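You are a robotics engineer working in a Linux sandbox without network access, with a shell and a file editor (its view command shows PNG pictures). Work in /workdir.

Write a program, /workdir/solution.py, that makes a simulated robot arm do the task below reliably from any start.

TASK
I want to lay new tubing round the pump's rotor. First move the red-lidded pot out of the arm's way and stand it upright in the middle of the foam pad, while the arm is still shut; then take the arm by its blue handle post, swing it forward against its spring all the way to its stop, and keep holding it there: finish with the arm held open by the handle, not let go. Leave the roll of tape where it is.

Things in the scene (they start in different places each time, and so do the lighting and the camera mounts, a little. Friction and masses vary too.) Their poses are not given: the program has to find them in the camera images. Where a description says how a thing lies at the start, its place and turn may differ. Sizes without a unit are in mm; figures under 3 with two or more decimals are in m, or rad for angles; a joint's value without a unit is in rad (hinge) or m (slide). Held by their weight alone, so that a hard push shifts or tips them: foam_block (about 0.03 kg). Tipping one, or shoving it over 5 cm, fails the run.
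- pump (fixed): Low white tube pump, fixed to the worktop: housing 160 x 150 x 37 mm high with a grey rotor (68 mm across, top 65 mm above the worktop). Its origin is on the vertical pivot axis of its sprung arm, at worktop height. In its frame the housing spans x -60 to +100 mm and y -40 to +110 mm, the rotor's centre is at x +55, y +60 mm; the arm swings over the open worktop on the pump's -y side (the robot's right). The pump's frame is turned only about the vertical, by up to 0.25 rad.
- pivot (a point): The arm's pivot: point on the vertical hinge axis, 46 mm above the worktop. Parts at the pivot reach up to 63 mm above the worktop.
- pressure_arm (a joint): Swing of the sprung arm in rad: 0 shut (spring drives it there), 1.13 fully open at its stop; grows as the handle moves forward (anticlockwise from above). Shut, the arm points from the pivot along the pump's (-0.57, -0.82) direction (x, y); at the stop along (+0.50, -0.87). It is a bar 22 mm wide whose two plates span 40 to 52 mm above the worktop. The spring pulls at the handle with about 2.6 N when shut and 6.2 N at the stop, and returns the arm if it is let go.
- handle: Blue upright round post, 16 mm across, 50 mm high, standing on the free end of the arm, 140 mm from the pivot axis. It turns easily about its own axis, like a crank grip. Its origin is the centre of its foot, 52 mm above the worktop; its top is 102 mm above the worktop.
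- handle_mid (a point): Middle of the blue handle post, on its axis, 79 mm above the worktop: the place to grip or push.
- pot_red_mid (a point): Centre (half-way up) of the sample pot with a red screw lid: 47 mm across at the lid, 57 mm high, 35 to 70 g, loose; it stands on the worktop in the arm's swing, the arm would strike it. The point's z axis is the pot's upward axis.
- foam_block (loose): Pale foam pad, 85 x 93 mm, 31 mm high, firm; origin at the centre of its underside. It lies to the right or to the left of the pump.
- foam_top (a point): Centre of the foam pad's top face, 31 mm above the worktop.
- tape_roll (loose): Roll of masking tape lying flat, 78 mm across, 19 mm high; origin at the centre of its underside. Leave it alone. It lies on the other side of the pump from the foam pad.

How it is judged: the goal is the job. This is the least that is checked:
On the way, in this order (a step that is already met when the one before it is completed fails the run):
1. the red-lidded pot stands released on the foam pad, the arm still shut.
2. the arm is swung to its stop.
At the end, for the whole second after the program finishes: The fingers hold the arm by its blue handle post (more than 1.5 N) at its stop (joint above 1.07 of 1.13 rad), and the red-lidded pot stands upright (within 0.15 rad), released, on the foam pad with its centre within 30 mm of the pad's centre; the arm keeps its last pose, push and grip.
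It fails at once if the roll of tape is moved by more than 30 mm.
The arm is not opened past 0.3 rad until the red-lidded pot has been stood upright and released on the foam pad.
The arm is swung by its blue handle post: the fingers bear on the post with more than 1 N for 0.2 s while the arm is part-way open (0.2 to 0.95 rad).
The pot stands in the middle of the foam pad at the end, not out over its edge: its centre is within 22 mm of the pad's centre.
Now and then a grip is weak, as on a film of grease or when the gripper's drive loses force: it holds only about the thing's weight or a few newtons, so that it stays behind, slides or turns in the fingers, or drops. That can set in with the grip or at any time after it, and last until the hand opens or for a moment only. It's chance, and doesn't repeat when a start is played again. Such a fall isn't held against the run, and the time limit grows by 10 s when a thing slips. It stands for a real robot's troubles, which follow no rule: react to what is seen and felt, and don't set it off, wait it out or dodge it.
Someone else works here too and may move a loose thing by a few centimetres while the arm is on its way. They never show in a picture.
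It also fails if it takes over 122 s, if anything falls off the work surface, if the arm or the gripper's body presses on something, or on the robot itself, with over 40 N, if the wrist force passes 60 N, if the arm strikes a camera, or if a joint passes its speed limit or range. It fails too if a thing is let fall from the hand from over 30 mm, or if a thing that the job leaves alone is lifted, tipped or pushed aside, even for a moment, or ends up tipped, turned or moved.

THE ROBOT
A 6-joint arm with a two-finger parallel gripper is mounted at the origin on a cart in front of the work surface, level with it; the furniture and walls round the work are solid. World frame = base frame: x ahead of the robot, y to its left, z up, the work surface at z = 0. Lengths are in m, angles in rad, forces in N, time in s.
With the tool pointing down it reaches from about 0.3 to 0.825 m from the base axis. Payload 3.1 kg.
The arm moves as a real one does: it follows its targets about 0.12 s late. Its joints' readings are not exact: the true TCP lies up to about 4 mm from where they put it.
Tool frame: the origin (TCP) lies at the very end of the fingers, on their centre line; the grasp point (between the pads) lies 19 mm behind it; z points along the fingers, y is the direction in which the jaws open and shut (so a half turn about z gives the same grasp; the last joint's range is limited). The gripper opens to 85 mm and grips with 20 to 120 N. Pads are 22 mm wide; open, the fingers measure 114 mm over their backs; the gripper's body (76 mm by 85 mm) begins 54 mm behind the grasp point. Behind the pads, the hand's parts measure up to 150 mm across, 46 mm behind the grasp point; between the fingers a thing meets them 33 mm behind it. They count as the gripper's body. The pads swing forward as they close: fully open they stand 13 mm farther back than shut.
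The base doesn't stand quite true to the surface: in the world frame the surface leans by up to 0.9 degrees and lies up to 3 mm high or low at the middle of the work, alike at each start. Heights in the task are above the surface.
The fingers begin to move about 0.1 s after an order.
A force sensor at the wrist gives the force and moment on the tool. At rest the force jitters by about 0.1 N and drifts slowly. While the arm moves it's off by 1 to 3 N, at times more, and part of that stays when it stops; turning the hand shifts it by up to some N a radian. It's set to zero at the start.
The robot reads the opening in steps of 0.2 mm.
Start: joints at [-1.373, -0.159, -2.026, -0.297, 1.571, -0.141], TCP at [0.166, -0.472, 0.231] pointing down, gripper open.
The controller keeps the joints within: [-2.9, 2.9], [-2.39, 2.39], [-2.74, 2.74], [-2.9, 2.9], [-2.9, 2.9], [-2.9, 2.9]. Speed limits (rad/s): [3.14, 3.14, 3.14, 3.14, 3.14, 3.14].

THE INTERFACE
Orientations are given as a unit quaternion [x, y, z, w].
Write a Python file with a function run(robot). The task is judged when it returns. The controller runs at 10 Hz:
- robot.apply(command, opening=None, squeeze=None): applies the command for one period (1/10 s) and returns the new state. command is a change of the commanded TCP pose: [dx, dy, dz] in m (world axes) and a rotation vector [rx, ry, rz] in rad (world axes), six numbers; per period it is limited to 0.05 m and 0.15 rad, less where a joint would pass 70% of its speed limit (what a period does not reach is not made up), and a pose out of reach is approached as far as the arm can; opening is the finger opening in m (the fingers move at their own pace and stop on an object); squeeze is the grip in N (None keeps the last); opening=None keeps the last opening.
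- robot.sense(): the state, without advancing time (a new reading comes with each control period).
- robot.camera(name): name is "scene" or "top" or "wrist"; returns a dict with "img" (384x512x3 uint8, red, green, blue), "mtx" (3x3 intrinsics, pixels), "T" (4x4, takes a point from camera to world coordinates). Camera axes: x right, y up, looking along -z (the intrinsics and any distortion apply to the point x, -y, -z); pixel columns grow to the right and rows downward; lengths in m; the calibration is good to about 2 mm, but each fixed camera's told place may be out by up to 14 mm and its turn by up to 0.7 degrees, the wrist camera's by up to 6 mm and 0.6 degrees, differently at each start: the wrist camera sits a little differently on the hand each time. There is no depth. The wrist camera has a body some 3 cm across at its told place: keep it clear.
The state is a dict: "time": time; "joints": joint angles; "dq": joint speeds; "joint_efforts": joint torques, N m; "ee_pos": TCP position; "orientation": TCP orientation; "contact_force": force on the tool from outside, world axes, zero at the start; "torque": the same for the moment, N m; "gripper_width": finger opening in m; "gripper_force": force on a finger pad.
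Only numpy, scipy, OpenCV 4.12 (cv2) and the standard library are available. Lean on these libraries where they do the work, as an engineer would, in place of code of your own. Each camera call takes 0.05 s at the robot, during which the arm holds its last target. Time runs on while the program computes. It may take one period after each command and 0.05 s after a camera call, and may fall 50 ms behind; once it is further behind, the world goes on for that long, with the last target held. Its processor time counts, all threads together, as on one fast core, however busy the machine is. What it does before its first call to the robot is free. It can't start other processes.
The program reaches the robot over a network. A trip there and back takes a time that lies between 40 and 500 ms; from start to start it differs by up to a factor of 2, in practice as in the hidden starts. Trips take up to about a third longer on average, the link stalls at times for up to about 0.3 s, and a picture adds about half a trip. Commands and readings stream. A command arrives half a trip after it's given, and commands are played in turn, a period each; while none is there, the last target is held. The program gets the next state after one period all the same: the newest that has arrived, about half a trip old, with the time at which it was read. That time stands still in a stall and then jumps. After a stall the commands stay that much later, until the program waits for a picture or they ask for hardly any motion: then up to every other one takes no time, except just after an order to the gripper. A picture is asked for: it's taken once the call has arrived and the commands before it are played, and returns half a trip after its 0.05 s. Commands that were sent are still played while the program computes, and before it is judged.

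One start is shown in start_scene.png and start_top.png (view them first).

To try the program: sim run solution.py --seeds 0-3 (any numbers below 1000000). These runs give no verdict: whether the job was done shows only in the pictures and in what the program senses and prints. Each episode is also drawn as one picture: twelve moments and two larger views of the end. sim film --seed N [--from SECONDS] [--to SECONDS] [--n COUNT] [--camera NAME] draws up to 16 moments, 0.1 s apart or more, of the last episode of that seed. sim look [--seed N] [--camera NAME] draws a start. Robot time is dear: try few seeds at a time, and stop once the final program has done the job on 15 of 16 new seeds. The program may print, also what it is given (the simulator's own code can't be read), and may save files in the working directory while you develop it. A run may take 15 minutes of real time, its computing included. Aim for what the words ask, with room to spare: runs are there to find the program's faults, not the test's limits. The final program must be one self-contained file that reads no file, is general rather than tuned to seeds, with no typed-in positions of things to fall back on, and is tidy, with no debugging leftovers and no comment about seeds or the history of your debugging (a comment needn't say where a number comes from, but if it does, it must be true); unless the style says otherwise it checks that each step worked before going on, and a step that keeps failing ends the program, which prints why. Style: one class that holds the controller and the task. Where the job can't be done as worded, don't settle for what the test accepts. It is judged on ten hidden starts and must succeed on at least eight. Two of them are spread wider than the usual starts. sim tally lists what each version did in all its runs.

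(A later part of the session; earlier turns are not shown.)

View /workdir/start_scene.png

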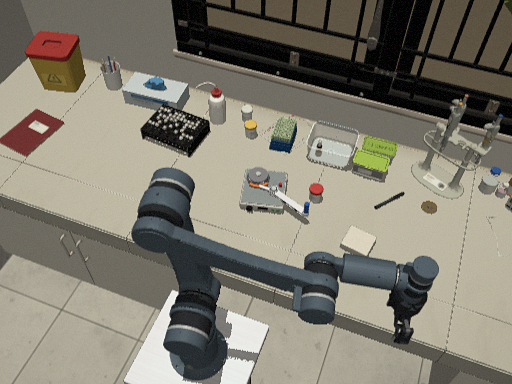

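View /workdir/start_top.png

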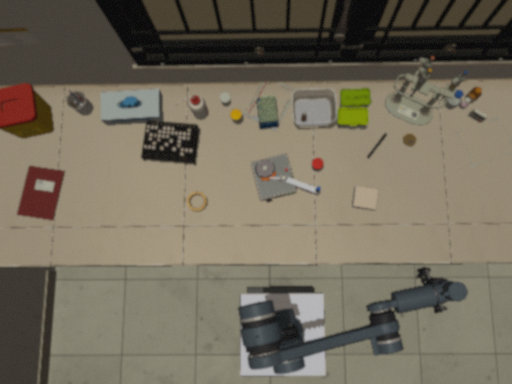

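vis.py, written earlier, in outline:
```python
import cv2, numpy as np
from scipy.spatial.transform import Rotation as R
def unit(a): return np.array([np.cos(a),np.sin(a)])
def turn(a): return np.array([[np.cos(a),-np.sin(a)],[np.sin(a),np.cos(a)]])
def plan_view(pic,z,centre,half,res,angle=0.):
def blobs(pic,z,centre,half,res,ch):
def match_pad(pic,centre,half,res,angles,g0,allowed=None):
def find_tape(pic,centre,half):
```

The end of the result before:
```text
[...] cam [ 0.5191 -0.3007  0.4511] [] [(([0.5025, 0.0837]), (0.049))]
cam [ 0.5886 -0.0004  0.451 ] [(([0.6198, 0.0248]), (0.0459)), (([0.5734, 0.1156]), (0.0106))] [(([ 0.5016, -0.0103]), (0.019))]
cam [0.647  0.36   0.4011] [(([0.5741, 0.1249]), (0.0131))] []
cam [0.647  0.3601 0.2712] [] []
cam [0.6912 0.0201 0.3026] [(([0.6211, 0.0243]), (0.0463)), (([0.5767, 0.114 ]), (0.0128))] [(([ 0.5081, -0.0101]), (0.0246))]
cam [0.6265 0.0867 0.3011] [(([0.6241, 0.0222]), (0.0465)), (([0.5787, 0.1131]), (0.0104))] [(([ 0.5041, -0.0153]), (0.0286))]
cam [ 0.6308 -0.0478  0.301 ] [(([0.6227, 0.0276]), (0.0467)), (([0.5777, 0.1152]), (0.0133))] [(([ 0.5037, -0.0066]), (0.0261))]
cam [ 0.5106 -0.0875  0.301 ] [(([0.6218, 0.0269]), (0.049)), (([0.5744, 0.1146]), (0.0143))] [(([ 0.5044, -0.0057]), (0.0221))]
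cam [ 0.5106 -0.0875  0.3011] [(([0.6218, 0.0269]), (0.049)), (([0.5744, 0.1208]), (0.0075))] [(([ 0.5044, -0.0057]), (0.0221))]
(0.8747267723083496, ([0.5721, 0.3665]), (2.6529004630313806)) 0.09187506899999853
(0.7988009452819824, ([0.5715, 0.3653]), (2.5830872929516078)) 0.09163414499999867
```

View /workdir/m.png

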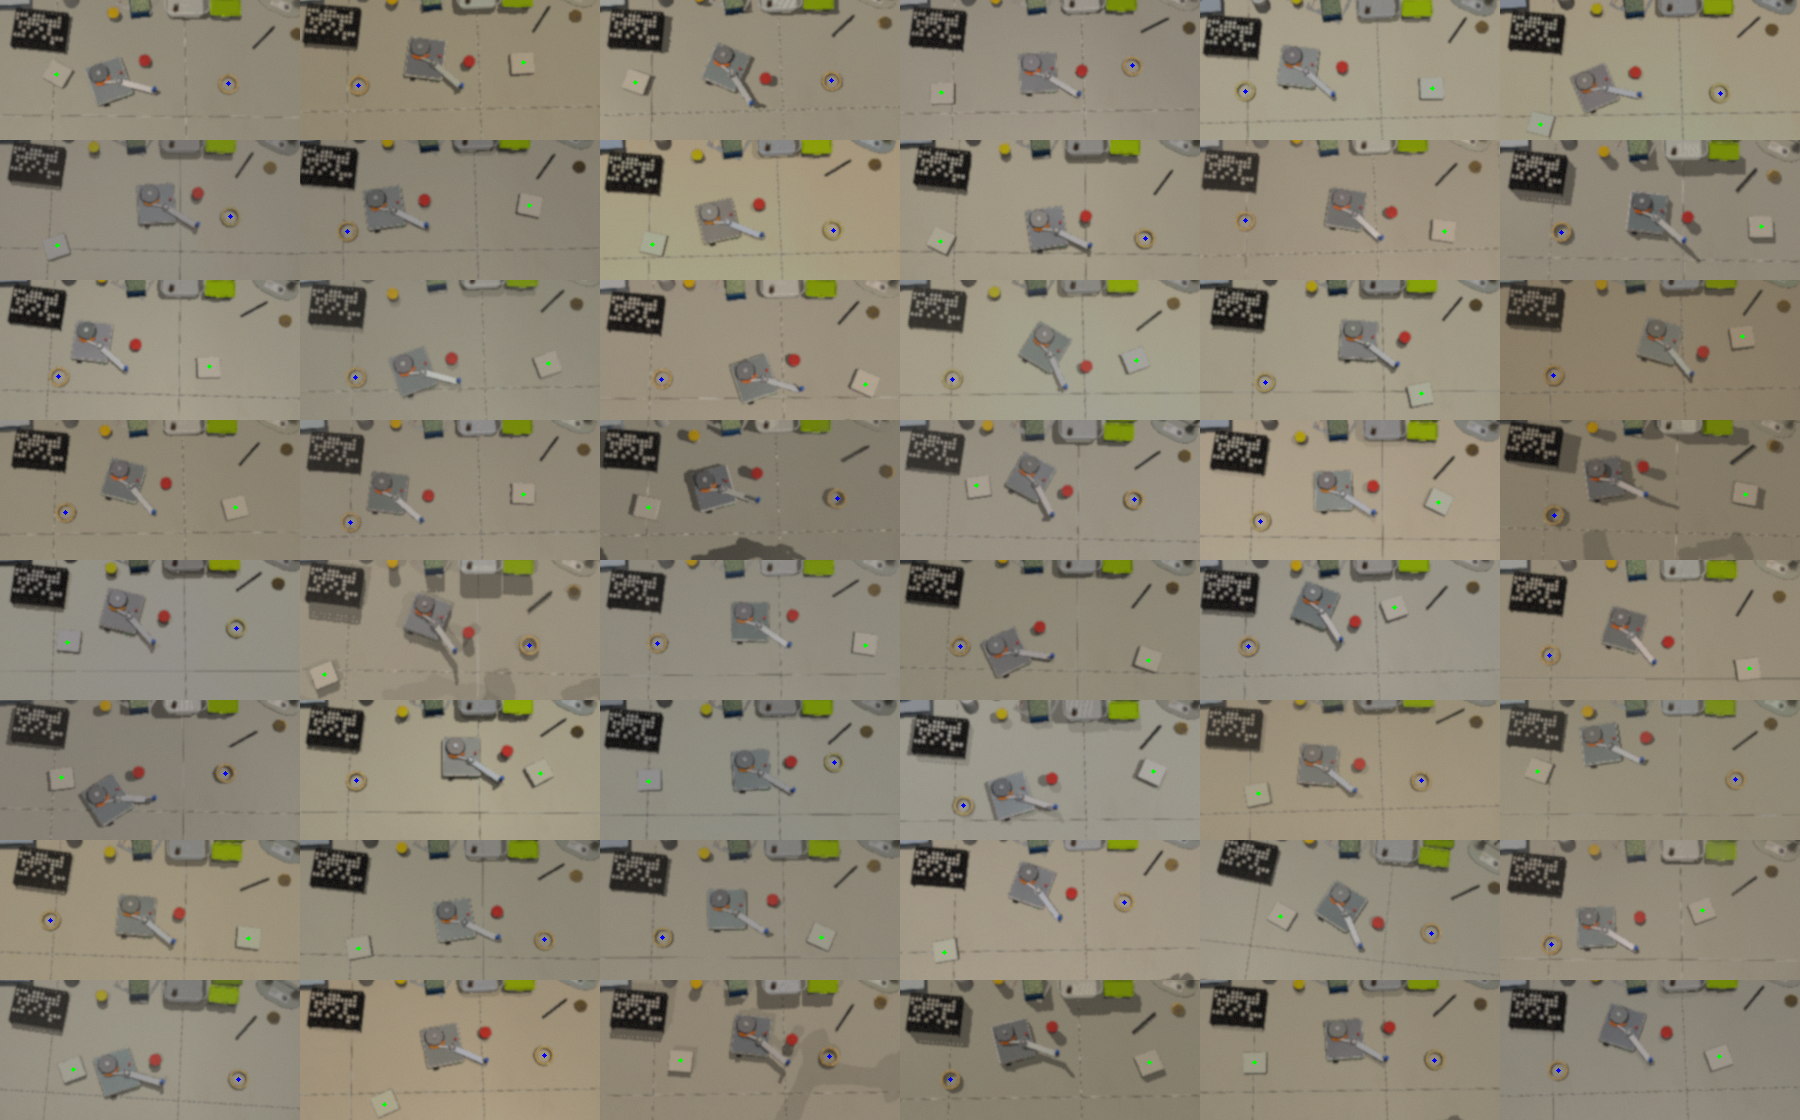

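```bash
cd /workdir; cat > t2.py <<'E'
from vis import *
import pickle,time
log,pics=pickle.load(open('d/p1.pkl','rb'))
ims=[plan_view(pics[i],z,np.array([.57,.1]),.15,.0005,0.28)[0][...,::-1] for i,z in ((3,.037),(3,.052),(7,.052),(9,.052),(6,.052),(0,.045))]
cv2.imwrite('m.png',np.vstack([np.hstack(ims[i:i+3]) for i in (0,3)]))
E
python3 t2.py
```

View /workdir/m.png

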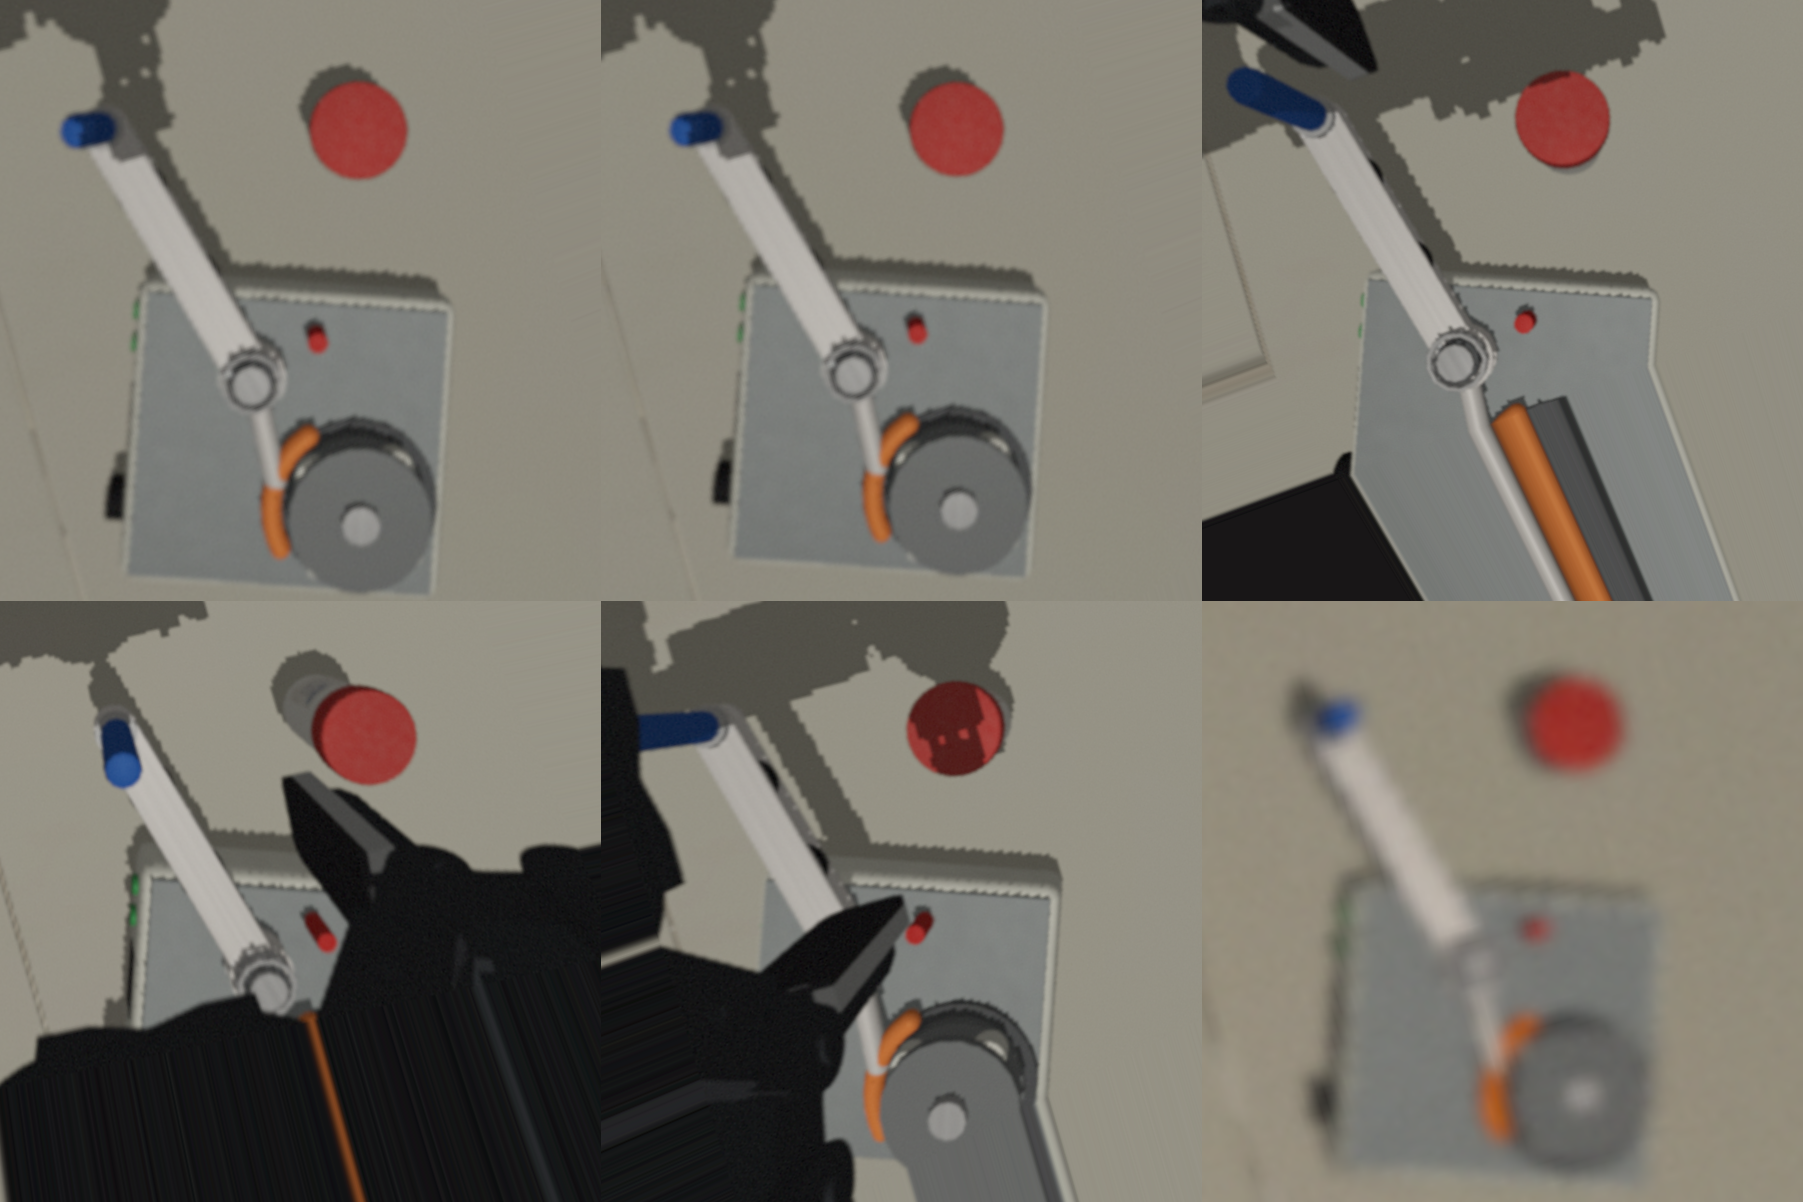

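```bash
cd /workdir; cat > solution.py <<'E'
"""Stand the red-lidded pot on the foam pad, then hold the pump's sprung arm open."""
import cv2
import numpy as np
from scipy.ndimage import gaussian_filter1d
from scipy.optimize import minimize
from scipy.sparse.csgraph import dijkstra
from scipy.spatial import cKDTree
from scipy.spatial.transform import Rotation

PERIOD = 0.1
REACH = (0.34, 0.80)

# Sizes of the things (m, rad).
POT_WIDTH, POT_HEIGHT = 0.047, 0.057
PAD_SIZE, PAD_HEIGHT = (0.085, 0.093), 0.031
POST_WIDTH, POST_TOP = 0.016, 0.102
TAPE_RADIUS = 0.039
ARM_LENGTH, ARM_STOP = 0.140, 1.13
ARM_SHUT = np.arctan2(-0.82, -0.57)
HOUSING = np.array([[-0.06, -0.04], [0.10, -0.04], [0.10, 0.11], [-0.06, 0.11]])
ROTOR = np.array([0.055, 0.060])

# Heights of the TCP (m).
SURVEY_Z, LOOK_Z = 0.28, 0.14
POT_GRIP_Z, POST_GRIP_Z = 0.026, 0.066
CARRY_LIFT = 0.050

OPEN = 0.085
SQUEEZE = 40.0


class PumpOpener:
    """The controller and the task."""

    def __init__(self, robot):
        self.robot = robot
        self.state = robot.sense()
        self.pos = np.array(self.state["ee_pos"])
        hand = Rotation.from_quat(self.state["orientation"]).as_matrix()
        self.yaw = np.arctan2(hand[1, 0], hand[0, 0])
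        self.pitch = 0.0
        self.camera_reach = 0.0
        self.camera_error = np.zeros(2)
        self.pot = self.pad = self.tape = self.post = self.pump_turn = None

    # ---------------------------------------------------------------- geometry

    @staticmethod
    def unit(angle):
        return np.array([np.cos(angle), np.sin(angle)])

    @staticmethod
    def turn(angle):
        c, s = np.cos(angle), np.sin(angle)
        return np.array([[c, -s], [s, c]])

    @staticmethod
    def hand(yaw, pitch):
        """Tool pointing down, with the camera on the side that `yaw` points to."""
        return Rotation.from_euler("ZYX", [yaw, pitch, np.pi])

    @property
    def pivot(self):
        return self.post - ARM_LENGTH * self.unit(self.pump_turn + ARM_SHUT)

    def obstacles(self):
        """Points on the pump's housing, on its arm and on the tape."""
        xs, ys = (np.linspace(a, b, 16) for a, b in zip(HOUSING[0], HOUSING[2]))
        housing = np.stack(np.meshgrid(xs, ys), -1).reshape(-1, 2)
        housing = housing @ self.turn(self.pump_turn).T + self.pivot
        side = 0.011 * self.unit(self.pump_turn + ARM_SHUT + np.pi / 2)
        bar = np.linspace(self.pivot, self.post + 0.1 * (self.post - self.pivot), 16)
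        tape = self.tape + TAPE_RADIUS * self.unit(np.linspace(0, 2 * np.pi, 24)).T
        return np.vstack([housing, bar + side, bar - side, tape])

    def free_yaw(self, xy):
        """The turn of the hand that keeps the open fingers clear of things round xy."""
        tree = cKDTree(self.obstacles())
        fingers = np.linspace(-0.06, 0.06, 13)[:, None]
        yaws = np.linspace(-np.pi / 2, np.pi / 2, 37)
        room = [tree.query(xy + fingers * self.unit(a + np.pi / 2))[0].min() for a in yaws]
        return yaws[np.argmax(np.minimum(room, 0.05) - 0.005 * np.abs(yaws))]

    def route(self, start, goal):
        """A path over free worktop, no farther back than its ends; and the room it has."""
        xs = np.arange(REACH[0] - 0.04, max(start[0], goal[0]) + 0.02, 0.01)
        ys = np.arange(min(start[1], goal[1]) - 0.2, max(start[1], goal[1]) + 0.2, 0.01)
        nodes = np.stack(np.meshgrid(xs, ys), -1).reshape(-1, 2)
        nodes = nodes[np.linalg.norm(nodes, axis=1) > REACH[0]]
        things, tree = cKDTree(self.obstacles()), cKDTree(nodes)
        cost = 1 + (0.07 / np.maximum(things.query(nodes)[0], 0.02)) ** 6
        graph = tree.sparse_distance_matrix(tree, 0.0145, output_type="coo_matrix")
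        graph.data *= cost[graph.col]
        first, node = tree.query([start, goal])[1]
        before = dijkstra(graph.tocsr(), indices=first, return_predecessors=True)[1]
        path = []
        while node >= 0:
            path.insert(0, nodes[node])
            node = before[node]
        path = np.vstack([start, gaussian_filter1d(path, 2, axis=0, mode="nearest"), goal])
        return path, things.query(path)[0].min()

    # ------------------------------------------------------------------ vision

    def picture(self, name="wrist"):
        pic = dict(self.robot.camera(name))
        self.state = self.robot.sense()
        if name == "wrist":
            pic["T"] = np.array(pic["T"])
            pic["T"][:2, 3] -= self.turn(self.yaw) @ self.camera_error
        return pic

    @staticmethod
    def projection(pic):
        return pic["mtx"] @ np.diag([1, -1, -1]) @ np.linalg.inv(pic["T"])[:3]

    def plan_view(self, pic, z, centre, half, res, angle=0.0):
        """The picture laid on the plane at height z (black where unseen), and its map to x, y."""
        n = int(half / res)
        axes = self.turn(angle) * res
        grid = np.c_[axes, centre - axes @ [n, n]]
        warp = self.projection(pic) @ np.vstack([grid, [0, 0, z], [0, 0, 1]])
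        view = cv2.warpPerspective(pic["img"], warp, (2 * n + 1, 2 * n + 1),
                                   flags=cv2.INTER_LINEAR | cv2.WARP_INVERSE_MAP)
        return view.astype(np.float32), grid

    @staticmethod
    def red(view):
        r, g, b = cv2.split(view)
        return (r > 1.7 * np.maximum(g, b) + 4) & (g < 1.5 * b + 6)

    @staticmethod
    def blue(view):
        r, g, b = cv2.split(view)
        return (b > 1.3 * g + 4) & (b > 1.6 * r + 4)

    def blobs(self, pic, colour, z, centre, half, res):
        """Centre and least and greatest width of each patch of a colour, nearest first."""
        view, grid = self.plan_view(pic, z, centre, half, res)
        contours = cv2.findContours(colour(view).astype(np.uint8), cv2.RETR_EXTERNAL,
                                    cv2.CHAIN_APPROX_SIMPLE)[0]
        found = []
        for contour in contours:
            middle, size, _ = cv2.minAreaRect(contour)
            m = cv2.moments(cv2.convexHull(contour))
            if m["m00"] > 0:
                xy = grid @ [m["m10"] / m["m00"], m["m01"] / m["m00"], 1]
                found.append((xy, (min(size) + 1) * res, (max(size) + 1) * res))
        return sorted(found, key=lambda blob: np.linalg.norm(blob[0] - centre))

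    def find_lid(self, pic, centre, half, base=0.0):
        """The centre of the upright pot's lid, or None."""
        for xy, least, most in self.blobs(pic, self.red, base + POT_HEIGHT - 0.002,
                                          centre, half, max(0.0005, half / 250)):
            if least > 0.036 and most < 0.060 and np.linalg.norm(xy) < REACH[1] + 0.05:
                return xy
        return None

    def find_post(self, pic, centre, half, z):
        for xy, least, most in self.blobs(pic, self.blue, z, centre, half,
                                          max(0.0003, half / 300)):
            if 0.010 < least < 0.024 and most < 0.055:
                return xy
        raise RuntimeError("the blue handle post is not in sight")

    def find_tape(self, pic, centre, half):
        """The centre of the best yellow ring, or None."""
        res, n = 0.003, 16
        view, grid = self.plan_view(pic, 0.015, centre, half, res)
        yellow = np.log((view[..., 0] + 8) / (view[..., 2] + 8))
        radius = np.hypot(*np.mgrid[-n:n + 1, -n:n + 1]) * res
        ring = np.exp(-((radius - TAPE_RADIUS + 0.005) / 0.006) ** 2).astype(np.float32)
        _, score, _, at = cv2.minMaxLoc(cv2.matchTemplate(yellow, ring, cv2.TM_CCOEFF_NORMED))
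        return grid @ [at[0] + n, at[1] + n, 1] if score > 0.7 else None

    def find_pad(self, pic, centre, half, res, angles, allowed=None):
        """Match a pale rectangle by its edges. Returns the score (0 to 1) and the centre."""
        w, h = (round(size / 2 / res) for size in PAD_SIZE)
        total = np.ones((1, 3))
        best = (0.0, None)
        for angle in angles:
            view, grid = self.plan_view(pic, PAD_HEIGHT, centre, half, res, angle)
            hidden = (view.max(2) < 30) | self.red(view)
            hidden = cv2.dilate(hidden.astype(np.uint8), np.ones((5, 5))) > 0
            shade = cv2.GaussianBlur(np.log(view + 8), (0, 0), 0.9)
            gx, gy = (cv2.Sobel(shade, -1, *d, scale=1 / 8) for d in ((1, 0), (0, 1)))
            norm = np.sqrt(cv2.transform(gx * gx + gy * gy, total) + 0.012 ** 2)
            norm[hidden] = np.inf
            score = 1.0
            for g, box, shift, axis in ((gx, (1, 2 * h - 3), w, 1), (gy, (2 * w - 3, 1), h, 0)):
                edge = cv2.blur(g / norm[..., None], box)
                strength = np.sqrt(cv2.transform(edge * edge, total))
                rising = cv2.transform(edge, total)
                for sign in (1, -1):
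                    side = np.where(sign * rising > 0, strength, 0.5 * strength)
                    score = score * (0.1 + np.roll(side, sign * shift, axis))
            score = (score ** 0.25 - 0.1)[h:-h, h:-h]
            rows, cols = np.nonzero(score > max(best[0], 0.15))
            places = np.c_[cols + h, rows + h, np.ones(len(rows))] @ grid.T
            scores = score[rows, cols] * (allowed(places) if allowed and len(rows) else 1)
            if len(rows) and scores.max() > best[0]:
                best = (scores.max(), places[scores.argmax()])
        return best

    def pump_outline(self):
        """Runs of edge points (x, y, z, normal) in the pump's frame, with the post as origin."""
        runs = []
        along = self.unit(ARM_SHUT)
        for sign in (1, -1):
            normal = sign * self.unit(ARM_SHUT + np.pi / 2)
            for span in ((0.025, 0.07), (0.07, 0.12)):
                xy = np.linspace(*span, 10)[:, None] * along + 0.011 * normal
                runs.append(np.c_[xy, np.full(10, 0.052), np.tile(normal, (10, 1))])
        for centre, radius, z, parts in ((ROTOR, 0.034, 0.065, 4), (np.zeros(2), 0.009, 0.063, 2)):
            for arc in np.arange(10 * parts).reshape(parts, 10) * np.pi / (5 * parts):
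                normal = self.unit(arc).T
                runs.append(np.c_[centre + radius * normal, np.full(10, z), normal])
        runs = np.array(runs)
        runs[..., :2] -= ARM_LENGTH * along
        return runs

    def fit_pump(self, pic, post, turns, shifts, gap):
        """Fit the pump's outline near `post`. Returns the score, the post and the turn."""
        runs = self.pump_outline()
        shade = np.log(pic["img"].astype(np.float32) + 8)
        camera = self.projection(pic)

        def scores(poses):
            x, y, z, angle = np.atleast_2d(poses).T[..., None]
            c, s = np.cos(angle), np.sin(angle)
            sides = []
            for offset in (gap, -gap):
                px, py = (runs[..., :2] + offset * runs[..., 3:]).reshape(-1, 2).T
                world = (x + c * px - s * py, y + s * px + c * py, z + runs[..., 2].ravel())
                u, v, depth = (sum(k * w for k, w in zip(row, world)) + row[3] for row in camera)
                sides.append(cv2.remap(shade, np.float32(u / depth), np.float32(v / depth),
                                       cv2.INTER_LINEAR, borderMode=cv2.BORDER_REPLICATE))
            step = (sides[0] - sides[1]).reshape(-1, len(runs), 10, 3)
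            step /= np.sqrt((step ** 2).sum(-1, keepdims=True) + 0.3 ** 2)
            return np.linalg.norm(step.mean(2), axis=-1).mean(1)

        poses = np.stack(np.meshgrid(post[0] + shifts, post[1] + shifts, 0, turns), -1)
        poses = poses.reshape(-1, 4)
        start = poses[scores(poses).argmax()]
        simplex = start + np.vstack([np.zeros(4), np.diag([0.002, 0.002, 0.004, 0.01])])
        fit = minimize(lambda pose: -scores(pose)[0], start, method="Nelder-Mead",
                       options={"initial_simplex": simplex, "maxfev": 150})
        return -fit.fun, fit.x[:2], fit.x[3]

    # ------------------------------------------------------------------ motion

    def step(self, pos=None, yaw=None, pitch=None, **grip):
        """Command one period."""
        pos = self.pos if pos is None else np.array(pos)
        yaw = self.yaw if yaw is None else yaw
        pitch = self.pitch if pitch is None else pitch
        spin = self.hand(yaw, pitch) * self.hand(self.yaw, self.pitch).inv()
        self.state = self.robot.apply(np.r_[pos - self.pos, spin.as_rotvec()], **grip)
        self.pos, self.yaw, self.pitch = pos, yaw, pitch

    def wait(self, seconds):
        for _ in range(round(seconds / PERIOD)):
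            self.step()

    def pose_error(self):
        spin = self.hand(self.yaw, self.pitch) * Rotation.from_quat(self.state["orientation"]).inv()
        return np.r_[self.pos - self.state["ee_pos"], spin.as_rotvec()]

    def settle(self, stop=None):
        """Wait until the readings show the arm at rest at its target."""
        for i in range(20):
            self.step()
            if stop and stop():
                return False
            error = self.pose_error()
            near = np.linalg.norm(error[:3]) < 0.003 and np.linalg.norm(error[3:]) < 0.02
            if i >= 2 and (near or i >= 10) and np.abs(self.state["dq"]).max() < 0.02:
                break
        return True

    def trim(self, tolerance=0.002):
        """Take up what is left between the pose meant and the pose read."""
        error = self.pose_error()
        if np.linalg.norm(error[:3]) > tolerance or np.linalg.norm(error[3:]) > 0.01:
            self.state = self.robot.apply(error)
            self.wait(0.4)
            self.settle()

    def move(self, *points, yaw=None, pitch=None, speed=0.3, stop=None, settle=True):
        """Go smoothly through the points. False if `stop` ended the move."""
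        path = np.vstack([self.pos, *points])
        length = np.r_[0, np.cumsum(np.linalg.norm(np.diff(path, axis=0), axis=1) + 1e-9)]
        angles = np.array([self.yaw, self.pitch])
        spin = np.array([self.yaw if yaw is None else yaw,
                         self.pitch if pitch is None else pitch]) - angles
        cruise = max(length[-1] / speed, np.linalg.norm(spin) / 1.2)
        ramp = np.hanning(7 if speed > 0.1 else 4)
        share = np.cumsum(np.convolve(np.ones(int(cruise / PERIOD) + 1), ramp[1:-1]))
        for k in share / share[-1]:
            self.step([np.interp(k * length[-1], length, axis) for axis in path.T],
                      *(angles + k * spin))
            if stop and stop():
                return False
        return self.settle(stop) if settle else True

    def rise(self, z):
        if self.pos[2] < z - 0.001:
            self.move([*self.pos[:2], z], speed=0.15, settle=False)

    def look_down(self, xy, yaw, z=LOOK_Z):
        """A picture with the wrist camera straight above xy."""
        self.rise(min(z, LOOK_Z))
        tcp = xy - self.camera_reach * self.unit(yaw)
        tcp = tcp * np.clip(np.linalg.norm(tcp), *REACH) / np.linalg.norm(tcp)
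        self.move([*tcp, z], yaw=yaw, pitch=0.0)
        return self.picture()

    def pressing(self, limit):
        """A test for a force of more than `limit` over the present one."""
        rest = np.array(self.state["contact_force"])
        return lambda: np.linalg.norm(self.state["contact_force"] - rest) > limit

    def grip(self, width):
        """Close the fingers; true if they hold something of this width."""
        self.step(opening=0.0, squeeze=SQUEEZE)
        widths = []
        for _ in range(25):
            self.step()
            widths.append(self.state["gripper_width"])
            closed = self.state["gripper_force"] > 0.5 or widths[-1] < 0.004
            if closed and len(widths) > 3 and np.ptp(widths[-3:]) < 0.0005:
                break
        return abs(widths[-1] - width) < 0.006

    def release(self, opening=OPEN):
        self.step(opening=opening)
        for _ in range(20):
            self.step()
            if self.state["gripper_width"] > opening - 0.004:
                return
        raise RuntimeError("the fingers do not open")

    # -------------------------------------------------------------------- task

    def survey(self):
        """Find the things, and the error in the wrist camera's told place."""
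        self.camera_reach = np.linalg.norm(self.picture()["T"][:2, 3] - self.pos[:2])
        top = self.picture("top")
        ahead = np.array([np.mean(REACH), 0.0])
        self.pot = self.find_lid(top, ahead, 0.5)
        self.tape = self.find_tape(top, ahead, 0.65)
        if self.pot is None or self.tape is None:
            raise RuntimeError("the pot or the tape is not in sight")

        pic = self.look_down(self.pot + [0.02, 0.07], 0.0, SURVEY_Z)
        self.trim()
        self.post = self.find_post(pic, self.pot, 0.22, 0.08)
        score, _, self.pump_turn = self.fit_pump(pic, self.post, np.arange(-0.7, 0.7, 0.015),
                                                 np.arange(-2, 3) * 0.002, 0.002)
        print("pump", score, self.post, self.pump_turn)
        if score < 0.3:
            raise RuntimeError("the pump is not recognised")

        # The camera's error turns with the hand and the post does not: two views part them.
        yaws = (0.9, -0.9)
        seen = [self.find_post(self.look_down(self.post, yaw), self.post, 0.04, 0.095)
                for yaw in yaws]
        model = np.vstack([np.c_[np.eye(2), self.turn(yaw)] for yaw in yaws])
        self.post, self.camera_error = np.linalg.solve(model, np.ravel(seen)).reshape(2, 2)
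        print("post", self.post, self.camera_error)

        score, post, _ = self.fit_pump(top, self.post, [self.pump_turn],
                                       np.arange(-15, 16) * 0.003, 0.004)
        shift = self.post - post
        top["T"] = np.array(top["T"])
        top["T"][:2, 3] += shift
        self.pot, self.tape = self.pot + shift, self.tape + shift
        print("top", score, shift)
        things = cKDTree(self.obstacles())

        def allowed(xy):
            across = (xy[:, 1] - self.pivot[1]) * (self.tape[1] - self.pivot[1]) < 0
            reach = np.linalg.norm(xy, axis=1)
            return across & (reach > REACH[0]) & (reach < REACH[1] + 0.03) & (things.query(xy)[0] > 0.04)

        score, self.pad = self.find_pad(top, ahead, 0.65, 0.004, np.radians(np.arange(0, 90, 7.5)), allowed)
        print("pad", score, self.pad, self.pot, self.tape)
        if score < 0.4:
            raise RuntimeError("the foam pad is not in sight")

    def pot_lost(self):
        return self.state["gripper_width"] < POT_WIDTH - 0.008

    def pick_pot(self):
        yaw = self.free_yaw(self.pot)
        self.pot = self.find_lid(self.look_down(self.pot, yaw), self.pot, 0.1)
        print("pot", self.pot, yaw, self.state["time"])
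        self.move([*self.pot, LOOK_Z - 0.02], [*self.pot, 0.08], yaw=self.free_yaw(self.pot), speed=0.15)
        self.trim()
        print("check", self.find_lid(self.picture(), self.pot, 0.08) - self.pot)
        self.move([*self.pot, POT_GRIP_Z], speed=0.04, stop=self.pressing(8))
        print("grip", self.grip(POT_WIDTH), self.state["gripper_width"], self.state["gripper_force"])
        self.picture()

    def place_pot(self):
        z = POT_GRIP_Z + CARRY_LIFT
        self.move([*self.pos[:2], z], speed=0.08, stop=self.pot_lost)
        self.picture()
        yaw = self.free_yaw(self.pad)
        path, room = self.route(self.pos[:2], self.pad - 0.065 * self.unit(yaw))
        print("route", room, len(path), self.state["time"])
        self.move(np.c_[path, np.full(len(path), z)], yaw=yaw, speed=0.15, stop=self.pot_lost)
        score, pad = self.find_pad(self.picture(), self.pad, 0.12, 0.002, np.radians(np.arange(0, 180, 4)))
        print("pad", score, pad - self.pad, self.state["time"])
        self.pad = pad
        self.move([*self.pad, z], speed=0.12)
        self.trim()
        self.picture()
        rest = POT_GRIP_Z + PAD_HEIGHT
        self.move([*self.pad, rest + 0.010], speed=0.03, settle=False)
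        self.move([*self.pad, rest - 0.012], speed=0.004, stop=self.pressing(3))
        self.wait(1)
        print("down", self.pos[2] - rest, self.state["contact_force"], self.state["time"])
        self.release()
        pic = self.look_down(self.pad, self.yaw, 0.16)
        score, pad = self.find_pad(pic, self.pad, 0.12, 0.002, np.radians(np.arange(0, 180, 4)))
        print("placed", score, pad - self.pad, self.find_lid(pic, self.pad, 0.1, PAD_HEIGHT) - pad, self.state["time"])

    def open_arm(self):
        shut = self.pump_turn + ARM_SHUT
        post = self.find_post(self.look_down(self.post, shut), self.post, 0.04, 0.095)
        print("post", post - self.post)
        self.post = post
        self.step(opening=0.05)
        self.move([*self.post, LOOK_Z - 0.01], speed=0.15, settle=False)
        self.move([*self.post, POST_GRIP_Z], speed=0.05, stop=self.pressing(8))
        self.trim(0.001)
        print("grip", self.grip(POST_WIDTH), self.state["gripper_width"], self.state["time"])
        self.picture()
        pivot = self.pivot
        for angle in np.r_[np.arange(0, 1.05, 0.015), np.arange(1.05, 1.25, 0.002)]:
            self.step([*(pivot + ARM_LENGTH * self.unit(shut + angle)), POST_GRIP_Z], shut + angle)
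            f = self.turn(-self.yaw) @ self.state["contact_force"][:2]
            d = self.turn(-shut) @ (self.state["ee_pos"][:2] - pivot)
            print("%.2f %.3f %.3f r %.4f" % (self.state["time"], angle, np.arctan2(d[1], d[0]), np.hypot(*d)), f.round(1), round(self.state["contact_force"][2], 1), self.state["gripper_width"], round(self.state["gripper_force"], 1))
            if np.linalg.norm(f) > 18:
                break
        self.wait(1)
        print(self.state)
        self.picture()

    def run(self):
        try:
            self.survey()
            self.pick_pot()
            self.place_pot()
            self.open_arm()
        except RuntimeError as reason:
            print("Stopped:", reason)


def run(robot):
    PumpOpener(robot).run()
E
cat > wrap.py <<'E'

import pickle as _pk, hashlib as _h, traceback as _tb
np.set_printoptions(precision=4,suppress=True,linewidth=200)
class _Rec:
    def __init__(s,r): s.r=r; s.log=[]; s.pics=[]
    def sense(s): return s.r.sense()
    def apply(s,c,**k):
        st=s.r.apply(c,**k); s.log.append((st,np.array(c),k)); return st
    def camera(s,n):
        c=s.r.camera(n); s.pics.append(dict(c,name=n,s=s.r.sense())); return c
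_run=run
def run(robot):
    rec=_Rec(robot)
    try: _run(rec)
    except Exception: print(_tb.format_exc())
    finally:
        tag=_h.md5(rec.pics[0]['mtx'].tobytes()+rec.pics[0]['T'].round(2).tobytes()).hexdigest()[:6]
        print('log',tag); _pk.dump((rec.log,rec.pics),open(f'd/{tag}.pkl','wb'))
E
cat > show.py <<'E'
import sys,pickle,cv2,numpy as np
log,pics=pickle.load(open(f'd/{sys.argv[1]}.pkl','rb'))
im=[]
for i,c in enumerate(pics):
    x=c['img'][...,::-1].copy();cv2.putText(x,f"{i} t={c['s']['time']:.1f}",(5,20),0,.6,(0,255,255),2);im.append(x)
im=im[1:]
while len(im)%4: im.append(im[0]*0)
m=np.vstack([np.hstack(im[i:i+4]) for i in range(0,len(im),4)])
cv2.imwrite('m.png',cv2.resize(m,None,fx=.85,fy=.85,interpolation=cv2.INTER_AREA))
E
cat > t3.py <<'E'
from solution import *
import pickle,time
log,pics=pickle.load(open('d/p1.pkl','rb'))
o=PumpOpener.__new__(PumpOpener)
for i in (3,7,9):
    pic=pics[i]
    post=o.find_post(pic,np.array([.62,.02]),.22,.08)
    t=time.process_time()
    print(post,o.fit_pump(pic,post,np.arange(-0.7, 0.7, 0.015),np.arange(-2, 3) * 0.002, 0.002),time.process_time()-t)
o.post=post;o.pump_turn=.35;o.tape=np.array([.54,-.3])
print(o.fit_pump(pics[0], post, [.35],np.arange(-15, 16) * 0.003, 0.004))
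t=time.process_time();p,r=o.route(np.array([.62,.02]),np.array([.51,.36]));print(p[::4].round(3),r,time.process_time()-t,o.free_yaw(np.array([.62,.02])))
E
python3 t3.py
```

```text
[ 0.50152732 -0.01025111] (np.float64(0.7954176664352417), array([ 0.50252881, -0.00847612]), np.float64(0.3566962961732427)) 0.059962593999999925
[ 0.50412011 -0.01526529] (np.float64(0.5724550485610962), array([ 0.50256684, -0.01076157]), np.float64(0.3400739508868914)) 0.05332624600000013
[ 0.50447767 -0.00583381] (np.float64(0.6223028898239136), array([ 0.5065602 , -0.00390929]), np.float64(0.34905315610858006)) 0.051832604999999976
(np.float64(0.6257714033126831), array([ 0.49572127, -0.01760004]), np.float64(0.3403037003541508))
[[ 0.62   0.02 ]
 [ 0.619 -0.011]
 [ 0.606 -0.05 ]
 [ 0.57  -0.088]
 [ 0.53  -0.108]
 [ 0.49  -0.11 ]
 [ 0.45  -0.102]
 [ 0.41  -0.07 ]
 [ 0.372 -0.03 ]
 [ 0.352  0.01 ]
 [ 0.35   0.05 ]
 [ 0.35   0.09 ]
 [ 0.35   0.13 ]
 [ 0.35   0.17 ]
 [ 0.35   0.21 ]
 [ 0.358  0.25 ]
 [ 0.39   0.29 ]
 [ 0.43   0.329]
 [ 0.47   0.356]
 [ 0.502  0.36 ]] 0.08768714066131127 0.005121680000000017 -0.5235987755982989
```

```bash
cd /workdir; cat solution.py wrap.py > dev.py; sim run dev.py --seeds 1 | tee out.txt; python3 show.py $(grep -o 'log [0-9a-f]*' out.txt | tail -1 | cut -c5-)
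```

View /workdir/m.png

```text
seed 1: ran (64.19 s, 0.3 s of it while the program computed)
  peaks (forces smoothed over 0.04 s; joint_speed as a share of its limit): {'wrist_N': 19.46, 'joint_speed': 0.47}
  printed:
    pump 0.663139283657074 [ 0.4834 -0.0596] -0.16379121584501255
    post [ 0.4925 -0.0615] [-0.0025  0.0042]
    top 0.5658941268920898 [ 0.0383 -0.0283]
    pad 0.9048941 [ 0.61  -0.308] [ 0.6141 -0.0982] [0.5363 0.3287]
    pot [ 0.5909 -0.095 ] -1.0471975511965979 14.125
    check [ 0.0006 -0.0012]
    grip True 0.046209 41.108545660972595
    route 0.08298357966333417 24 23.85
    pad 0.6000438 [0.0019 0.0041] 27.1417
    down -0.006303571428571429 [-2.2543  2.2786 10.4174] 36.4583
    placed 0.5885058 [-0.032  -0.0011] [ 0.0351 -0.0011] 40.6333
    post [-0.0004  0.0002]
    grip True 0.014892 49.4917
    50.19 0.000 -0.002 r 0.1402 [0.  1.5] -0.0 0.014892 44.6
    50.30 0.015 -0.002 r 0.1402 [0.1 1.5] -0.1 0.014892 44.6
    50.40 0.030 -0.002 r 0.1402 [0.  1.5] 0.1 0.014892 44.6
    50.49 0.045 -0.002 r 0.1402 [-0.   1.5] 0.1 0.014892 44.6
    50.57 0.060 -0.002 r 0.1402 [0.1 1.5] 0.1 0.014892 44.6
    50.64 0.075 0.000 r 0.1402 [ 2.5 -3. ] 3.2 0.014892 45.0
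    50.79 0.090 0.019 r 0.1401 [ 3.2 -3.5] 2.2 0.014892 45.0
    50.87 0.105 0.030 r 0.1401 [ 3.3 -3.4] 1.4 0.014892 44.9
    50.97 0.120 0.040 r 0.1400 [ 2.4 -3.6] -0.1 0.014892 44.7
    51.07 0.135 0.049 r 0.1400 [ 2.1 -3.8] -0.3 0.014892 44.6
    51.17 0.150 0.064 r 0.1400 [ 1.9 -4. ] -0.9 0.014892 44.7
    51.27 0.165 0.078 r 0.1400 [ 1.5 -4.2] -1.8 0.014892 44.6
    51.39 0.180 0.096 r 0.1399 [ 1.7 -3.7] -1.8 0.014892 44.5
    51.48 0.195 0.109 r 0.1399 [ 1.6 -3.8] -2.1 0.014892 44.5
    51.58 0.210 0.123 r 0.1399 [ 1.8 -3.8] -2.4 0.014892 44.5
    51.67 0.225 0.137 r 0.1398 [ 1.7 -3.8] -2.9 0.014892 44.4
    51.78 0.240 0.153 r 0.1398 [ 1.2 -4.2] -3.4 0.014892 44.4
    51.88 0.255 0.167 r 0.1398 [ 1.2 -3.8] -3.5 0.014892 44.3
    51.98 0.270 0.182 r 0.1397 [ 1.5 -4.3] -4.2 0.014892 44.3
    52.09 0.285 0.199 r 0.1397 [ 1.7 -4.2] -4.8 0.014892 44.2
    52.14 0.300 0.207 r 0.1397 [ 1.5 -4.1] -4.9 0.014892 44.2
    52.24 0.315 0.221 r 0.1396 [ 1.3 -4.2] -5.3 0.014892 44.2
    52.38 0.330 0.243 r 0.1396 [ 1.  -4.2] -5.9 0.014892 44.1
    52.51 0.345 0.261 r 0.1395 [ 1.2 -4.7] -6.5 0.014892 44.0
    52.57 0.360 0.270 r 0.1395 [ 1.2 -4.2] -6.7 0.014892 44.0
    52.62 0.375 0.277 r 0.1395 [ 1.4 -4.2] -7.1 0.014892 44.0
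    52.62 0.390 0.277 r 0.1395 [ 1.3 -4.2] -7.1 0.014892 44.0
    52.91 0.405 0.321 r 0.1394 [ 0.3 -4.6] -8.6 0.014892 43.7
    52.99 0.420 0.333 r 0.1394 [ 0.1 -4.4] -9.0 0.014892 43.7
    53.08 0.435 0.343 r 0.1393 [ 0.1 -4.8] -9.6 0.014892 43.6
    53.21 0.450 0.359 r 0.1393 [-0.1 -4.6] -10.2 0.014892 43.6
    53.30 0.465 0.373 r 0.1392 [ 0.1 -4.7] -10.2 0.014892 43.5
    53.40 0.480 0.388 r 0.1392 [ 0.2 -5.1] -10.9 0.014892 43.5
    53.48 0.495 0.401 r 0.1392 [-0.3 -4.9] -11.3 0.014892 43.5
    53.59 0.510 0.417 r 0.1392 [-0.4 -4.8] -12.2 0.014892 43.4
    53.69 0.525 0.432 r 0.1391 [-1.4 -4.6] -12.6 0.014892 43.4
    53.78 0.540 0.445 r 0.1391 [-1.8 -4.9] -13.2 0.014892 43.4
    53.86 0.555 0.457 r 0.1392 [-2.1 -4.4] -13.6 0.014892 43.3
    53.96 0.570 0.472 r 0.1391 [-3.  -4.4] -14.1 0.014892 43.3
    54.10 0.585 0.493 r 0.1391 [-2.9 -4.7] -14.5 0.014892 43.2
    54.20 0.600 0.508 r 0.1391 [-4.2 -4.8] -14.2 0.014892 43.2
    54.28 0.615 0.520 r 0.1391 [-4.7 -4.8] -13.9 0.014892 43.2
    54.37 0.630 0.533 r 0.1391 [-5.1 -4.7] -14.1 0.014892 43.2
    54.50 0.645 0.553 r 0.1390 [-6.7 -4.6] -13.6 0.014892 43.2
    54.58 0.660 0.565 r 0.1391 [-7.  -4.6] -13.5 0.014892 43.2
    54.68 0.675 0.580 r 0.1391 [-8.8 -4.4] -13.7 0.014892 43.3
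    54.81 0.690 0.599 r 0.1391 [-10.4  -4.4] -13.0 0.014892 43.3
    54.90 0.705 0.612 r 0.1391 [-11.8  -4.4] -12.8 0.014892 43.3
    55.00 0.720 0.627 r 0.1391 [-13.3  -4.2] -12.4 0.014892 43.3
    55.10 0.735 0.642 r 0.1391 [-12.8  -4.8] -12.4 0.014892 43.3
    55.19 0.750 0.656 r 0.1390 [-13.3  -4.6] -12.5 0.014892 43.3
    55.28 0.765 0.670 r 0.1390 [-13.1  -4.1] -11.9 0.014892 43.3
    55.38 0.780 0.683 r 0.1390 [-13.2  -4.3] -12.0 0.014892 43.4
    55.50 0.795 0.702 r 0.1390 [-13.3  -4.6] -11.9 0.014892 43.4
    55.59 0.810 0.716 r 0.1389 [-13.4  -4.3] -11.4 0.014892 43.4
    55.69 0.825 0.731 r 0.1389 [-13.5  -4.5] -11.5 0.014892 43.4
    55.76 0.840 0.741 r 0.1389 [-13.5  -4.7] -11.3 0.014892 43.4
    55.91 0.855 0.763 r 0.1389 [-14.1  -4.7] -11.3 0.014892 43.4
    55.99 0.870 0.776 r 0.1388 [-13.8  -4.4] -10.8 0.014892 43.5
    56.04 0.885 0.783 r 0.1389 [-14.2  -4.6] -10.6 0.014892 43.5
    56.21 0.900 0.808 r 0.1388 [-14.   -4.5] -10.5 0.014892 43.5
    56.30 0.915 0.822 r 0.1388 [-14.2  -5. ] -10.7 0.014892 43.5
    56.40 0.930 0.837 r 0.1388 [-14.3  -4.8] -10.3 0.014892 43.5
    56.50 0.945 0.852 r 0.1387 [-14.1  -4.7] -10.5 0.014892 43.5
    56.58 0.960 0.864 r 0.1387 [-14.4  -4.6] -10.3 0.014892 43.6
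    56.68 0.975 0.879 r 0.1387 [-14.6  -4.8] -10.1 0.014892 43.6
    56.81 0.990 0.898 r 0.1387 [-15.   -4.6] -9.3 0.014892 43.6
    56.85 1.005 0.904 r 0.1386 [-15.4  -4.9] -9.4 0.014892 43.6
    56.90 1.020 0.912 r 0.1386 [-15.2  -4.5] -9.0 0.014892 43.6
    57.08 1.035 0.939 r 0.1386 [-15.3  -4.9] -9.1 0.014892 43.6
    57.20 1.050 0.957 r 0.1386 [-15.9  -4.6] -9.2 0.014892 43.7
    57.28 1.052 0.969 r 0.1385 [-16.   -4.8] -9.3 0.014892 43.7
    57.33 1.054 0.977 r 0.1385 [-16.  -5.] -9.0 0.014892 43.7
    57.49 1.056 1.000 r 0.1385 [-15.9  -5.8] -8.3 0.014892 43.7
    57.57 1.058 1.012 r 0.1385 [-16.   -5.5] -8.5 0.014892 43.7
    57.66 1.060 1.025 r 0.1385 [-15.7  -5.8] -8.2 0.014892 43.7
    57.76 1.062 1.039 r 0.1384 [-16.1  -5.8] -8.0 0.014892 43.7
    57.91 1.064 1.047 r 0.1384 [-16.3  -6. ] -7.9 0.014892 43.8
    58.01 1.066 1.049 r 0.1384 [-16.3  -6.2] -8.0 0.014892 43.8
    58.11 1.068 1.052 r 0.1385 [-16.2  -6.2] -7.8 0.014892 43.8
    58.19 1.070 1.053 r 0.1384 [-16.4  -6.3] -7.8 0.014892 43.8
    58.29 1.072 1.055 r 0.1384 [-16.3  -6.2] -7.9 0.014892 43.8
    58.39 1.074 1.057 r 0.1384 [-16.4  -6.1] -7.9 0.014892 43.8
    58.48 1.076 1.059 r 0.1384 [-16.3  -6.3] -7.8 0.014892 43.8
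    58.59 1.078 1.061 r 0.1384 [-16.2  -5.8] -7.7 0.014892 43.8
    58.69 1.080 1.063 r 0.1384 [-16.2  -6.1] -7.7 0.014892 43.8
    58.73 1.082 1.064 r 0.1384 [-16.2  -6. ] -7.8 0.014892 43.8
    58.83 1.084 1.066 r 0.1384 [-16.3  -6. ] -8.0 0.014892 43.8
    59.01 1.086 1.070 r 0.1384 [-16.3  -6.1] -8.1 0.014892 43.8
    59.11 1.088 1.072 r 0.1384 [-16.1  -6.3] -7.9 0.014892 43.8
    59.15 1.090 1.072 r 0.1384 [-16.4  -6. ] -7.8 0.014892 43.8
    59.31 1.092 1.076 r 0.1384 [-16.3  -6.1] -7.8 0.014892 43.8
    59.41 1.094 1.078 r 0.1384 [-16.3  -6.2] -7.7 0.014892 43.8
    59.48 1.096 1.079 r 0.1384 [-16.5  -6. ] -7.7 0.014892 43.8
    59.61 1.098 1.082 r 0.1384 [-16.5  -6. ] -7.7 0.014892 43.8
    59.71 1.100 1.084 r 0.1384 [-16.5  -6.1] -7.5 0.014892 43.8
    59.78 1.102 1.085 r 0.1384 [-16.6  -6.1] -7.8 0.014892 43.8
    59.91 1.104 1.088 r 0.1384 [-16.3  -6. ] -7.7 0.014892 43.8
    60.00 1.106 1.089 r 0.1384 [-16.6  -6.2] -7.7 0.014892 43.8
    60.10 1.108 1.091 r 0.1384 [-16.5  -6.3] -7.8 0.014892 43.8
    60.21 1.110 1.094 r 0.1384 [-16.5  -6.4] -7.7 0.014892 43.8
    60.32 1.112 1.096 r 0.1384 [-16.5  -6.2] -7.7 0.014892 43.8
    60.42 1.114 1.098 r 0.1384 [-16.6  -6.5] -7.6 0.014892 43.8
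    60.49 1.116 1.099 r 0.1384 [-16.3  -6.5] -7.5 0.014892 43.8
    60.59 1.118 1.101 r 0.1384 [-16.7  -6.5] -7.5 0.014892 43.8
    60.69 1.120 1.103 r 0.1384 [-16.6  -6.3] -7.5 0.014892 43.8
    60.80 1.122 1.106 r 0.1384 [-16.6  -6.5] -7.4 0.014892 43.8
    60.91 1.124 1.108 r 0.1384 [-16.6  -6.3] -7.5 0.014892 43.8
    61.00 1.126 1.109 r 0.1384 [-16.8  -6.3] -7.3 0.014892 43.8
    61.10 1.128 1.112 r 0.1384 [-16.9  -6.6] -7.4 0.014892 43.8
    {'time': 62.075, 'joints': array([-0.2525,  0.504 , -1.7778, -0.7066,  1.575 ,  0.9612]), 'dq': array([-0.0002,  0.0001,  0.0003, -0.0007,  0.0001,  0.0002]), 'joint_efforts': array([ -2.6689, -24.0674,  36.0339,  -5.8775,  -1.5756,  -0.9117]), 'ee_pos': array([ 0.6374, -0.0908,  0.0642]), 'orientation': array([ 0.8214, -0.5703, -0.0028, -0.0012]), 'contact_force': array([-12.062 ,  13.4861,  -6.9205]), 'torque': array([2.5623, 2.288 , 0.0005]), 'gripper_force': 43.85068953037262, 'gripper_width': 0.014892}
    log 6ff75b
seed 1 drawn, picture: /workdir/pics/film_3_1.png
1 run
```

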